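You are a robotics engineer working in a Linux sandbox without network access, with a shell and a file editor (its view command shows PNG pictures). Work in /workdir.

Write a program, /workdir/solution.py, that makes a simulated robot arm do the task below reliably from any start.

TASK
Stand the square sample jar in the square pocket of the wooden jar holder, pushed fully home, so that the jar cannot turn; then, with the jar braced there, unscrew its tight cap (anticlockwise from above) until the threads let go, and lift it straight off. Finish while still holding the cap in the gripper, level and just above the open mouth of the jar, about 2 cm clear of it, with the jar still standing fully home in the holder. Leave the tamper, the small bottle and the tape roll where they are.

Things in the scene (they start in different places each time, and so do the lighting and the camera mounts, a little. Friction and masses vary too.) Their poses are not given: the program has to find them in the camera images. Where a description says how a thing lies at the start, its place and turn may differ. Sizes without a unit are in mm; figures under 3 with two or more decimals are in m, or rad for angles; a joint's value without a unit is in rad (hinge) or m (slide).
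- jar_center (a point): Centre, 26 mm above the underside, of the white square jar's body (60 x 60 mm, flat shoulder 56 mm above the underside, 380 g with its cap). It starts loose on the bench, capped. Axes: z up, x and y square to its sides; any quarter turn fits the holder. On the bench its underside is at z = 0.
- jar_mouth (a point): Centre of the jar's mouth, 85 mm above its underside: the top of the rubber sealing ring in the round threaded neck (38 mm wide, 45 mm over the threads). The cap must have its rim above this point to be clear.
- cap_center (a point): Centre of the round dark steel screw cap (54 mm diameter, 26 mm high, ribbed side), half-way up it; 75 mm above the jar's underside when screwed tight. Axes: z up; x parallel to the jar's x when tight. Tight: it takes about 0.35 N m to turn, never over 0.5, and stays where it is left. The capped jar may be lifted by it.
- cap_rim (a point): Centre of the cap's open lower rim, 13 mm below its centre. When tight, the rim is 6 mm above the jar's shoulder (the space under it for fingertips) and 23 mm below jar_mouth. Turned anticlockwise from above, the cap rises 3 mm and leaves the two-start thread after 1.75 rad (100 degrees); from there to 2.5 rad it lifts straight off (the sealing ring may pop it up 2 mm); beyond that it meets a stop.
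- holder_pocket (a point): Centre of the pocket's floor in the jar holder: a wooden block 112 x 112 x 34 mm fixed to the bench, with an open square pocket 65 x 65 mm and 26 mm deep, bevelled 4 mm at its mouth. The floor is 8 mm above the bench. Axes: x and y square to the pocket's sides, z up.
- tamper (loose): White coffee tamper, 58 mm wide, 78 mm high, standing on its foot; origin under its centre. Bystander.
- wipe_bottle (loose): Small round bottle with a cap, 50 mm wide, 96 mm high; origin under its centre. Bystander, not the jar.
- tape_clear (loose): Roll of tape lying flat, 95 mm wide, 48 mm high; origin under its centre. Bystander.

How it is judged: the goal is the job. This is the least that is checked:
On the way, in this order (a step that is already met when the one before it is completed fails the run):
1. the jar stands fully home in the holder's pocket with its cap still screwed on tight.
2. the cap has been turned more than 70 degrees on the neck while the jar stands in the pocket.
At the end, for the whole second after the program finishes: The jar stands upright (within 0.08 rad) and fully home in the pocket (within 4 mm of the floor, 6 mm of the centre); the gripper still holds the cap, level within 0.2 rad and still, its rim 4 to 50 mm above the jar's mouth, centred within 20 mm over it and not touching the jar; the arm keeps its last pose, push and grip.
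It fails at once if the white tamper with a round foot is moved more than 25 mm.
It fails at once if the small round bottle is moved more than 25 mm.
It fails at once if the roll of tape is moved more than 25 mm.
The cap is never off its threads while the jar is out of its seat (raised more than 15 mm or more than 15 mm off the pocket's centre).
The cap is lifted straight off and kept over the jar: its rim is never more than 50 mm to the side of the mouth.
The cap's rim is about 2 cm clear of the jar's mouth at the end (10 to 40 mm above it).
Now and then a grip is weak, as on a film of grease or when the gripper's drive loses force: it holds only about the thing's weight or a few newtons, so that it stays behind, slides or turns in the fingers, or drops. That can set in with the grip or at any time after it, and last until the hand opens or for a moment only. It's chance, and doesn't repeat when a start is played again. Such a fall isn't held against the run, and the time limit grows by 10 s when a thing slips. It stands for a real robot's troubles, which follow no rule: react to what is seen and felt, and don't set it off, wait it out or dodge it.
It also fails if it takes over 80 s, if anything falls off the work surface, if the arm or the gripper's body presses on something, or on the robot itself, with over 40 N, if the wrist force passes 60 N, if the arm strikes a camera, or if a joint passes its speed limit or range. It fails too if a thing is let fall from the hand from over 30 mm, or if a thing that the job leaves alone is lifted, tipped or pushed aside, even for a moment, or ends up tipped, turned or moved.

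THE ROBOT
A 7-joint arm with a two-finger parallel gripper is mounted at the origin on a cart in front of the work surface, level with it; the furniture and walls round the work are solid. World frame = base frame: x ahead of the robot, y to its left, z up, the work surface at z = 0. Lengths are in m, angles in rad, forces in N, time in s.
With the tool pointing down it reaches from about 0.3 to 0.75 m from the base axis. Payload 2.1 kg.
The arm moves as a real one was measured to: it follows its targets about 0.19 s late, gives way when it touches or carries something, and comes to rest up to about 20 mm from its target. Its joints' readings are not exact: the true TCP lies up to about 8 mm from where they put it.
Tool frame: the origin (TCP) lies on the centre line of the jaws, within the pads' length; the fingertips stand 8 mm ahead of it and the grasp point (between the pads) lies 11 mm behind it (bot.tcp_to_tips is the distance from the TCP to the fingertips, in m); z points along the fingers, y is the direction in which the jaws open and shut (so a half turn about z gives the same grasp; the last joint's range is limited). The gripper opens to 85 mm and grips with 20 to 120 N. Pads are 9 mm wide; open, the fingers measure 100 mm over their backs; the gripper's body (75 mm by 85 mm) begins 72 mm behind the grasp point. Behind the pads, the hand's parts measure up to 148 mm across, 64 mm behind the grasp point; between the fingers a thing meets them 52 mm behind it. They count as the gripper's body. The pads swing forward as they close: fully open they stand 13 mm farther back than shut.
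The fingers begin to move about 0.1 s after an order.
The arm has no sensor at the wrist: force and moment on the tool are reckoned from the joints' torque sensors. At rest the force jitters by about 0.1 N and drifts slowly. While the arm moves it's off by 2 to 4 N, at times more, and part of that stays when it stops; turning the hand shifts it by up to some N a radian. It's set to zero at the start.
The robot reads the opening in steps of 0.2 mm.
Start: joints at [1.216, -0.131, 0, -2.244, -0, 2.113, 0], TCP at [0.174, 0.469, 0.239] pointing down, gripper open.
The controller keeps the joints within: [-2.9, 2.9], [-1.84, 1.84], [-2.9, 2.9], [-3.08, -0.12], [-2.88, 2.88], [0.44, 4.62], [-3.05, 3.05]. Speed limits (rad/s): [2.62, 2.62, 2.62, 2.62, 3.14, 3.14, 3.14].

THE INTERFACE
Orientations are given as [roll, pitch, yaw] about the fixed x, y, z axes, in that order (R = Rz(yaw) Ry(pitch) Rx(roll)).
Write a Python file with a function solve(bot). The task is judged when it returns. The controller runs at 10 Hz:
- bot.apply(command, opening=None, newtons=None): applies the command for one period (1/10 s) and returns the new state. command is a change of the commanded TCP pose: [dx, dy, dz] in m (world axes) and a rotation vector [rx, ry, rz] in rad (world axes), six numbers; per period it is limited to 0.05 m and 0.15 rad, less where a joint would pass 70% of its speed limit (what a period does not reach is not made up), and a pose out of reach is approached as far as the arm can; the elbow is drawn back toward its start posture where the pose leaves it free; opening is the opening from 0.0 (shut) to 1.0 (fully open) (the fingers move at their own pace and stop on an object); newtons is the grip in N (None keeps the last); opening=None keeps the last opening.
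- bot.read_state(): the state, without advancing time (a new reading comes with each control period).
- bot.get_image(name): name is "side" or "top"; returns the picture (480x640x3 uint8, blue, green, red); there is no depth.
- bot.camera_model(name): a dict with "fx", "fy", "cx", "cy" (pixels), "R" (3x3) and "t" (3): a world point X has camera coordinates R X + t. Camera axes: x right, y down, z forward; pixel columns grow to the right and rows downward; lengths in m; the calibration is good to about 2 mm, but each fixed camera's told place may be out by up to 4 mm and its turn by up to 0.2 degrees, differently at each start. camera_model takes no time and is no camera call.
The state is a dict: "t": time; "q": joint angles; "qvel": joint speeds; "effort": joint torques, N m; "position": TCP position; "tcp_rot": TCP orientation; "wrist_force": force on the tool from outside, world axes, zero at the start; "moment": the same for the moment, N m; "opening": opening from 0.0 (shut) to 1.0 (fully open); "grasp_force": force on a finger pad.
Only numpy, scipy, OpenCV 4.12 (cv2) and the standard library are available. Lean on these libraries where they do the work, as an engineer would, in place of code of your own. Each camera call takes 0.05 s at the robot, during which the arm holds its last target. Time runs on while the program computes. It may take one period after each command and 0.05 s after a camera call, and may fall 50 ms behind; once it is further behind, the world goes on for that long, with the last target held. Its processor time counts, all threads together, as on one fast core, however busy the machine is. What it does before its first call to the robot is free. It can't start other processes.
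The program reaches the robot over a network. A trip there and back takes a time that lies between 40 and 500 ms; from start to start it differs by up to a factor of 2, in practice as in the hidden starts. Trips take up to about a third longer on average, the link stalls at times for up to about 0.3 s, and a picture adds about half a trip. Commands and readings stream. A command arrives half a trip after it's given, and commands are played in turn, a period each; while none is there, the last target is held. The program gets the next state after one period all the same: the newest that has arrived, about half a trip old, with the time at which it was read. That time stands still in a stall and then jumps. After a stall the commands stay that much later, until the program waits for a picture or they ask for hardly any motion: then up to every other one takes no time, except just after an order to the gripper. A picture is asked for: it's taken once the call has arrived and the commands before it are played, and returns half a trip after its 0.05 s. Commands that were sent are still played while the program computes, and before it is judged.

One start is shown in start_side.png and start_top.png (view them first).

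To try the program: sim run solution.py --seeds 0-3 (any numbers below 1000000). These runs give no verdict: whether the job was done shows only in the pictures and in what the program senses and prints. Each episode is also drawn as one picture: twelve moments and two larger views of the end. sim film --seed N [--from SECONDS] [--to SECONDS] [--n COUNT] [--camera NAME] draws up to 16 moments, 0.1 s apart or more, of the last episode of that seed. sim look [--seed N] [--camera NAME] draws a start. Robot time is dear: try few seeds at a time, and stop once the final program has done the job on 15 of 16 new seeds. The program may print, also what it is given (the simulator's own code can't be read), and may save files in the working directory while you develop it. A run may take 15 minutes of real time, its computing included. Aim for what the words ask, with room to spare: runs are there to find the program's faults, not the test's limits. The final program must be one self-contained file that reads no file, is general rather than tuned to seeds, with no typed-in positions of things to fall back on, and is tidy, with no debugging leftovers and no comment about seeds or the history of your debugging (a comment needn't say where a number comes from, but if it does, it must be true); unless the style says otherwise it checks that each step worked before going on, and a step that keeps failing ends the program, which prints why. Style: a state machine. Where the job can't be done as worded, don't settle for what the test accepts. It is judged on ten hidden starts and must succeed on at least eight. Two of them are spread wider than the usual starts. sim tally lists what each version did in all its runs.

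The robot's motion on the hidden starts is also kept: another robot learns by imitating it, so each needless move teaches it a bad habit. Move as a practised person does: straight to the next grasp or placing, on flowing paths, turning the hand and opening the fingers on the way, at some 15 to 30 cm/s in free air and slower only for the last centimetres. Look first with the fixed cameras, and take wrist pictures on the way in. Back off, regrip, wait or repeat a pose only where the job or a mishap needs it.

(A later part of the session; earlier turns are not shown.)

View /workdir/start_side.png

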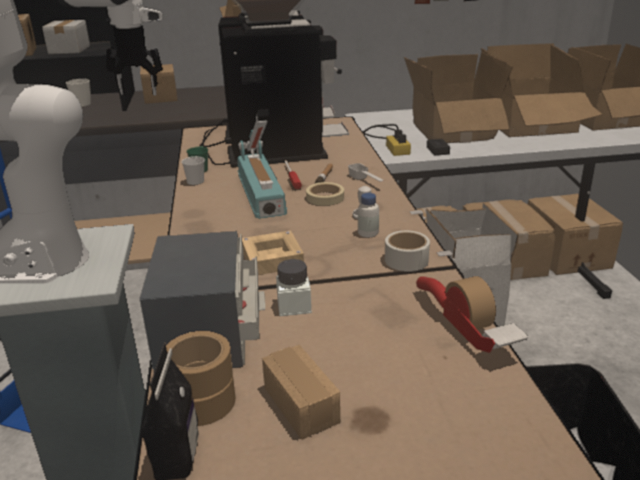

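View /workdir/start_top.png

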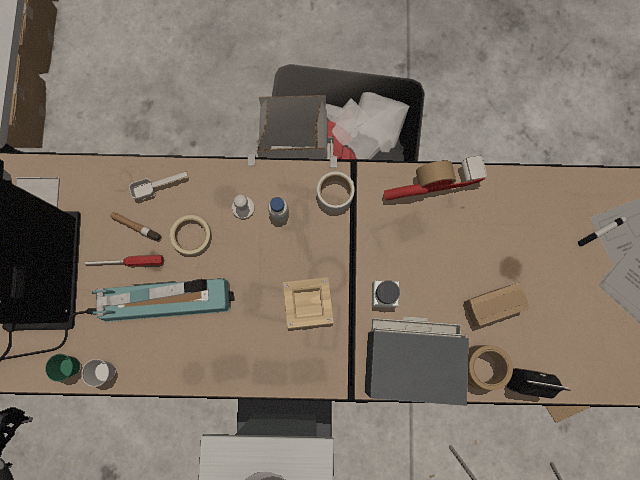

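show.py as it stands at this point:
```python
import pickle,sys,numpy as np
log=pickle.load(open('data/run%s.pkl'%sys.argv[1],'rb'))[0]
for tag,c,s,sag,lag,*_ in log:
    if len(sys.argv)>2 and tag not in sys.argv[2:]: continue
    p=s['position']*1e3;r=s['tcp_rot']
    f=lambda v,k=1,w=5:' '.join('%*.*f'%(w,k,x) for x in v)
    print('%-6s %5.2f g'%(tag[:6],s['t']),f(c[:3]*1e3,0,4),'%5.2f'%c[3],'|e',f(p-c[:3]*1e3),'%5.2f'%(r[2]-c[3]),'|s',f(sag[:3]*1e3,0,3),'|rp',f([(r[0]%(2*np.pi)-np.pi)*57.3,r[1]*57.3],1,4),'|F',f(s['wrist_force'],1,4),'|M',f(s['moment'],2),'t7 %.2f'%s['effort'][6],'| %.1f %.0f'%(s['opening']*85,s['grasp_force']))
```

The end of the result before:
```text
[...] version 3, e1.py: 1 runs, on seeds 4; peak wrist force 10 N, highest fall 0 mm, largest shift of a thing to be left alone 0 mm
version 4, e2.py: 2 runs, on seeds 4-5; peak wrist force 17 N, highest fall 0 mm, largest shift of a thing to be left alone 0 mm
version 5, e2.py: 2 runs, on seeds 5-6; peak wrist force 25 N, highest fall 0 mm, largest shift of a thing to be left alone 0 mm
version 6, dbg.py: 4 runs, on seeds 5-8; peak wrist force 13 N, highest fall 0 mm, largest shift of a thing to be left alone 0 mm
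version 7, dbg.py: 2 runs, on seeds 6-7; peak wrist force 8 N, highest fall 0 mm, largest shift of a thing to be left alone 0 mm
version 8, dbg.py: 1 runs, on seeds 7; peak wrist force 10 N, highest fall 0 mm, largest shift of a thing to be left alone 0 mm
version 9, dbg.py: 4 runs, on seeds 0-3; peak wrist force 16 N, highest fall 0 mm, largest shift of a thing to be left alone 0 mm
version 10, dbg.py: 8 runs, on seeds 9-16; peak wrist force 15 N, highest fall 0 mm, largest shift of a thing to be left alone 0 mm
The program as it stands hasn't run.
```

```bash
cd /workdir && sed -n 108,175p part_job.py; cat last.txt; cat z.py
```

```bash
cd /workdir && python3 show.py 10 grip carry aim insert back_out | cut -c1-170; python3 show.py 13 grip carry aim insert | head -75 | cut -c1-170
```

View /workdir/start_side.png

View /workdir/start_top.png

```text
        if strength > 0.15:
            self.offset -= pose_of(*error)
        else:
            self.say("the finger does not show; going by the joints")
        self.untouched, _ = fit(side, body_edges, self.jar, (X, Y, YAW))
        DBG("finger", error, strength, self.untouched - self.jar)
        return self.grip

    def grip(self):
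        arm = self.arm
        target = self.grasp + self.offset
        ahead, right = self.sight(self.jar)
        for goal in arm.path((target + pose_of(z=min(0.024, arm.goal[2] - target[2])), 0.05), (target, 0.06), blend=3):
            arm.step(goal)
        arm.settle(right[:3])
        arm.hold(5, opening=0.0, newtons=FIRM)
        side, hand = self.side_view(self.jar)
        if self.grip_is_weak() and arm.width > EMPTY:
            self.say("weak grip; gripping again")
            arm.hold(3, opening=AJAR)
            return self.grip
        self.misses = 0
        if self.jar[2] > 0:
            self.seat = hand * [1, 1, 1, 1, 0, 0]
            return self.insert if arm.width > EMPTY else self.find_again
        # Closing slides the jar to the middle of the jaws, which shows where that really is.
        moved, match = fit(side, body_edges, self.untouched, (X, Y, YAW))
        if match > 0.4:
            self.jar = self.jar + moved - self.untouched
        gap = hand - self.offset - self.jar
        self.offset += (gap @ ahead) * ahead
        self.off_centre, self.bench_z = gap @ right, hand[2]
        DBG("grip", moved - self.untouched, match, "along", gap @ ahead, "across", gap @ right, "z", gap[2], "w", arm.width, "off", self.offset)
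        if arm.width < EMPTY + 0.003 or abs(self.off_centre) > 0.0045:
            self.say("the cap is not in the middle of the pads")
            return self.find_again
        return self.carry

    def carry(self):
        arm = self.arm
        start = arm.pose * [1, 1, 1, 1, 0, 0]
        most = min(QUARTER / 2, self.last_yaw() - start[3])
        turn = most - (most - self.holder[3] + self.jar[3]) % QUARTER
        self.seat = pose_of(*(self.home + self.offset)[:2], self.bench_z + POCKET_FLOOR, start[3] + turn)
        self.seat[:3] += self.off_centre * axes_of(self.seat)[:, 0]
        way = way_round(self.clearance, start[:2], self.seat[:2])
        legs = [(above(start, 0.04), 0.15)]
        for share, xy in zip(np.linspace(0, 1, len(way))[1:], way[1:]):
            legs.append((pose_of(*xy, self.bench_z + CARRY_HEIGHT, start[3] + share * turn),
                         min(0.25, 0.1 + 3 * apart(xy, self.seat))))
        legs.append((above(self.seat, AIM_HEIGHT - POCKET_FLOOR), 0.05))
        self.spot, rest_force = start, arm.force
        for k, goal in enumerate(arm.path(*legs)):
            arm.lift = min(JAR_WEIGHT, arm.lift + 1.5)
            arm.step(goal, touching=k < 6)
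            over_bench = apart(goal, self.seat) > BESIDE_HOLDER
            if over_bench:
                self.spot = pose_of(*goal[:2], self.bench_z, goal[3])
            if arm.width < EMPTY:
                self.say("the jar has slipped out")
                return self.find_again
            if apart(arm.force, rest_force) > 14 or (over_bench and self.grip_is_weak()):
                self.say("the grip has weakened" if self.grip_is_weak() else "the jar has met something")
                return self.set_down
        return self.aim

    def last_yaw(self):
        """The greatest yaw over the pocket that leaves the wrist room for the unscrewing."""
seed 9: ran (16.68 s, 0.12 s of it while the program computed)
  peaks (forces smoothed over 0.04 s; joint_speed as a share of its limit): {'wrist_N': 9.64, 'joint_speed': 0.41}
  printed:
           finger [ 5.9 -1.2 -0.3] 0.37552887 [-0.3 -0.4  0.  -0.8  0.   0. ]
           grip [0.3 2.8 0.  0.7 0.  0. ] 0.9333 along -0.0028 across 0.0004 z 0.0728 w 0.0494 off [-6.4 -6.5  2.3  0.   0.   0. ]
           aim [-1.3  0.1 -2.7 -1.6  0.   0. ] 0.7222 hand [-3.1  1.4 41.1  0.4 -0.4  0.3]
           seat [-0.3  0.2 -1.3 -0.  -0.   0.2] [-4266.7 -1841.4  7716.4]
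           rise 0.0023 0.0024
           end [ 0.5 -5.8 46.3] 0.0200 0.7083 True
     15.3 s  the cap is off, over the open mouth
    KEY 09813289
seed 10: ran (20.17 s, 0.11 s of it while the program computed)
  peaks (forces smoothed over 0.04 s; joint_speed as a share of its limit): {'wrist_N': 14.58, 'joint_speed': 0.41}
  printed:
           finger [0.4 0.1 0.3] 0.2668454 [ 0.1 -0.4  0.  -1.5  0.   0. ]
           grip [0.1 1.8 0.  0.2 0.  0. ] 0.9153 along -0.0028 across -0.0007 z 0.0740 w 0.0496 off [-0.7 -7.9  1.7  0.   0.   0. ]
           aim [-0.5  0.  -1.6 -1.2  0.   0.3] 0.7593 hand [-1.2  2.4 39.8  0.3 -0.4  0.3]
           seat [ 1.1 -1.5 24.5  0.1 -0.3 -0.4] [-1293.6  -274.1  2071.3]
      9.8 s  the jar has landed on the pocket's edge
           aim [ 0.3 -0.  -4.3 -1.6  0.   0.1] 0.7593 hand [ 0.5 -0.9 36.4 -0.1 -0.1  0.1]
           seat [ 1.3  0.2 24.5  0.  -0.  -0.3] [-1132.9  1372.1  4798.3]
     12.1 s  the jar has landed on the pocket's edge
           aim [-0.1  0.  -0.1 -0.7 -0.  -0.3] 0.8148 hand [ 0.3  0.9 38.1 -0.1  0.1  0.1]
           seat [-1.6  0.1 -2.4 -0.1 -0.   0.1] [-1943.   2748.2 10692.7]
           rise 0.0033 0.0034
           end [ 3.  -6.1 46.3] 0.0201 0.5208 True
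     18.8 s  the cap is off, over the open mouth
    KEY 11197186
seed 11: ran (23.0 s, 0.11 s of it while the program computed)
  peaks (forces smoothed over 0.04 s; joint_speed as a share of its limit): {'wrist_N': 9.75, 'joint_speed': 0.4}
  printed:
           finger [-4.8  0.5 -0. ] 0.4462977 [0. 0. 0. 1. 0. 0.]
           grip [ 0.7 -0.   0.   0.2  0.   0. ] 0.9000 along 0.0000 across -0.0011 z 0.0715 w 0.0496 off [ 4.8 -5.5  2.   0.   0.   0. ]
           aim [-2.7  0.4 -1.7 -1.  -0.3 -0.2] 0.6239 hand [-1.   2.3 40.1  0.2 -0.5  0.1]
           seat [ 1.3 -0.6 24.5  0.1 -0.2 -0.2] [-506.7 1073.4 2994.4]
     12.0 s  the jar has landed on the pocket's edge
           aim [-0.1  0.  -4.6 -1.2  0.1  0.1] 0.6147 hand [ 2.2 -1.5 36.6 -0.2 -0.1 -0. ]
           seat [ 2.9 -0.6 25.7 -0.  -0.  -0.5] [-2228.2  2635.3  4989.7]
     14.8 s  the jar has landed on the pocket's edge
           aim [ 0.4 -0.1 -0.5 -0.6 -1.  -0.6] 0.6481 hand [-0.4  0.9 36.5  0.   0.2  0.1]
           seat [-0.8  0.9 -0.5  0.1 -0.   0.2] [ 714.1 1120.4 5415.2]
           rise 0.0021 0.0021
           end [ 0.3 -4.7 46.7] 0.0248 0.8125 True
     21.6 s  the cap is off, over the open mouth
    KEY 11091345
seed 12: ran (17.22 s, 0.11 s of it while the program computed)
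  peaks (forces smoothed over 0.04 s; joint_speed as a share of its limit): {'wrist_N': 12.2, 'joint_speed': 0.4}
  printed:
           finger [0.8 0.1 0.3] 0.6388628 [-0.1 -1.   0.  -0.3  0.   0. ]
           grip [ 0.4  3.6  0.  -0.4  0.   0. ] 0.7000 along -0.0047 across 0.0003 z 0.0724 w 0.0496 off [-1.2 -9.8  1.7  0.   0.   0. ]
           aim [-1.5  0.2 -2.4  2.2 -0.1  0.9] 0.7570 hand [-1.1  1.9 41.4  0.1 -0.2 -0. ]
           seat [-1.   0.5 -2.   0.3 -0.1  0.2] [-3150.1  1610.4 11463.8]
           rise 0.0027 0.0028
           end [ 2.2 -2.3 45. ] 0.0196 0.5833 True
     15.8 s  the cap is off, over the open mouth
    KEY 13004892
seed 13: ran (35.93 s, 0.17 s of it while the program computed)
  peaks (forces smoothed over 0.04 s; joint_speed as a share of its limit): {'wrist_N': 13.76, 'joint_speed': 0.4}
  printed:
           finger [1.7 0.5 1.3] 0.6019512 [-0.2 -0.6  0.  -3.   0.   0. ]
           grip [-0.   0.4  0.   0.1  0.   0. ] 0.9167 along -0.0005 across -0.0004 z 0.0721 w 0.0493 off [-1.7 -5.9  0.7  0.   0.   0. ]
           aim [-0.4  0.1 -2.4 -1.   0.1  0.7] 0.8056 hand [-1.   1.  36.   0.1 -0.3  0.2]
           seat [ 2.5 -0.4 24.9  0.  -0.  -0.3] [2118.2 2574.7 5259.4]
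     10.7 s  the jar has landed on the pocket's edge
           aim [ 0.5 -0.1 -4.3 -1.   0.   0.4] 0.7963 hand [ 0.  -1.5 35.8 -0.2  0.  -0. ]
           seat [ 0.8  0.7 25.4  0.1  0.1 -0.3] [1689.2 2482.8 3858. ]
     13.3 s  the jar has landed on the pocket's edge
           aim [-0.3  0.  -1.4 -0.6  0.1  0.8] 0.7778 hand [ 0.9  0.7 36.6 -0.   0.2  0. ]
           seat [ 0.3  0.2 25.2 -0.   0.  -0.1] [1323.5 3250.  3568.3]
     15.8 s  the jar has landed on the pocket's edge
           pocket? [7.8 0.  1.5 0.  0.  0. ] 0.3958
           again [ 555.  -167.5    0.    71.8    0.     0. ] 0.6944
           finger [0.  0.2 0.3] 0.6996501 [ 0.  -0.2  0.   0.2  0.   0. ]
           grip [ 0.7 -2.5  0.  -0.4  0.   0. ] 0.8167 along 0.0034 across -0.0009 z 0.0735 w 0.0489 off [-1.4 -2.7  0.4  0.   0.   0. ]
           aim [-0.3  0.  -0.6  1.7  0.   0.9] 0.8037 hand [-1.9  1.7 35.  -0.  -0.2  0.3]
           seat [ 1.8 -2.9 25.1 -0.1 -0.1 -0.2] [ 425.6 2915.7 8596.5]
     28.3 s  the jar has landed on the pocket's edge
           aim [ 0.  -0.  -2.9  1.4  0.   1. ] 0.8037 hand [-0.  -0.7 33.8 -0.  -0.2  0. ]
           seat [-1.4  0.5 -1.   0.   0.1  0.2] [ 1448.4  2420.  12734. ]
           rise 0.0031 0.0031
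           end [ 4.2 -3.7 45.4] 0.0208 0.6667 True
     34.5 s  the cap is off, over the open mouth
    KEY 08948857
seed 14: ran (17.14 s, 0.11 s of it while the program computed)
  peaks (forces smoothed over 0.04 s; joint_speed as a share of its limit): {'wrist_N': 14.07, 'joint_speed': 0.4}
  printed:
           finger [-1.4  1.8  3.1] 0.5719675 [ 0.4 -0.1  0.  -2.   0.   0. ]
           grip [0.3 2.  0.  0.  0.  0. ] 0.8305 along -0.0034 across -0.0004 z 0.0723 w 0.0493 off [  1.1 -10.2  -1.1   0.    0.    0. ]
           aim [-2.9  0.4 -3.4  6.  -0.2  0.4] 0.6697 hand [-1.2  1.5 36.   0.3 -0.1  0.5]
           seat [-0.9 -0.6 -0.7  0.2 -0.2  0.3] [-1176.7  1040.6  9353.7]
           rise 0.0025 0.0027
           end [ 4.  -2.6 45.7] 0.0222 0.6667 True
     15.7 s  the cap is off, over the open mouth
    KEY 08897835
seed 15: ran (15.35 s, 0.11 s of it while the program computed)
  peaks (forces smoothed over 0.04 s; joint_speed as a share of its limit): {'wrist_N': 14.23, 'joint_speed': 0.4}
  printed:
           finger [-0.7  0.9  1.6] 0.64974606 [ 0.2 -0.1  0.  -1.2  0.   0. ]
           grip [-0.3  0.6  0.   0.2  0.   0. ] 0.8644 along -0.0018 across -0.0006 z 0.0733 w 0.0489 off [ 0.6 -7.6  0.4  0.   0.   0. ]
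           aim [-1.   0.1 -3.1 -0.3  0.1  0.3] 0.6574 hand [-4.1  2.9 38.9  0.3 -0.6  0.4]
           seat [-1.2 -1.  -1.1  0.  -0.2  0.4] [-2695.1   298.3 12874.3]
           rise 0.0029 0.0029
           end [ 3.4 -4.5 46.6] 0.0203 0.5625 True
     14.0 s  the cap is off, over the open mouth
    KEY 09598424
seed 16: ran (21.48 s, 0.12 s of it while the program computed)
  peaks (forces smoothed over 0.04 s; joint_speed as a share of its limit): {'wrist_N': 11.63, 'joint_speed': 0.41}
  printed:
           finger [-1.  -0.6 -1.6] 0.6732193 [-1.2 -0.7  0.   1.1  0.   0. ]
      7.1 s  weak grip; gripping again
      8.5 s  weak grip; gripping again
           grip [ 0.4 -2.4  0.  -0.3  0.   0. ] 0.7667 along 0.0022 across 0.0003 z 0.0757 w 0.0494 off [ 1.4 -2.2  3.6  0.   0.   0. ]
           aim [-1.6  0.1 -1.5  0.3  0.6  0.6] 0.8224 hand [-1.1  0.2 41.   0.2 -0.5  0.1]
           seat [ 1.3  0.  22.9  0.  -0.  -0.3] [-3157.5  2776.6  2564.8]
     13.7 s  the jar has landed on the pocket's edge
           aim [-0.1  0.   0.3  0.6  0.1  0.1] 0.8224 hand [ 2.6  0.2 37.7 -0.1  0.2 -0.1]
           seat [-1.8  0.7 -3.1  0.   0.   0.3] [-3775.2  3084.4  9514.6]
           rise 0.0024 0.0025
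           end [ 0.3 -6.2 44.9] 0.0183 0.5833 True
     20.1 s  the cap is off, over the open mouth
    KEY 10341551
seed 9 drawn, picture: /workdir/pics/film_44_9.png
seed 10 drawn, picture: /workdir/pics/film_44_10.png
seed 11 drawn, picture: /workdir/pics/film_44_11.png
seed 12 drawn, picture: /workdir/pics/film_44_12.png
seed 13 drawn, picture: /workdir/pics/film_44_13.png
seed 14 drawn, picture: /workdir/pics/film_44_14.png
seed 15 drawn, picture: /workdir/pics/film_44_15.png
seed 16 drawn, picture: /workdir/pics/film_44_16.png
8 run
from dr import *
import itertools
np.set_printoptions(precision=2)
for seed in (10,11,13,16):
    log,pics,M=pickle.load(open('data/run%s.pkl'%seed,'rb'))[:3]
    G=[list(g) for k,g in itertools.groupby(log,key=lambda l:l[0]) if k=='insert']
    for g in G:
        w=np.array([np.r_[l[2]['wrist_force'],l[2]['moment']] for l in g])
        free=w[:5].mean(0);d=w[-4:].mean(0)-free
        print(seed,'goal',g[-1][1][:2]*1e3,'yaw %.2f'%g[-1][1][3],'dF',d[:3],'dM',d[3:],'r(h=.22) x %.0f y %.0f'%(-(d[4]+.22*d[0])/d[2]*1e3,(d[3]-.22*d[1])/d[2]*1e3),' r(h=.36) x %.0f y %.0f'%(-(d[4]+.36*d[0])/d[2]*1e3,(d[3]-.36*d[1])/d[2]*1e3), 'n',len(g))
```

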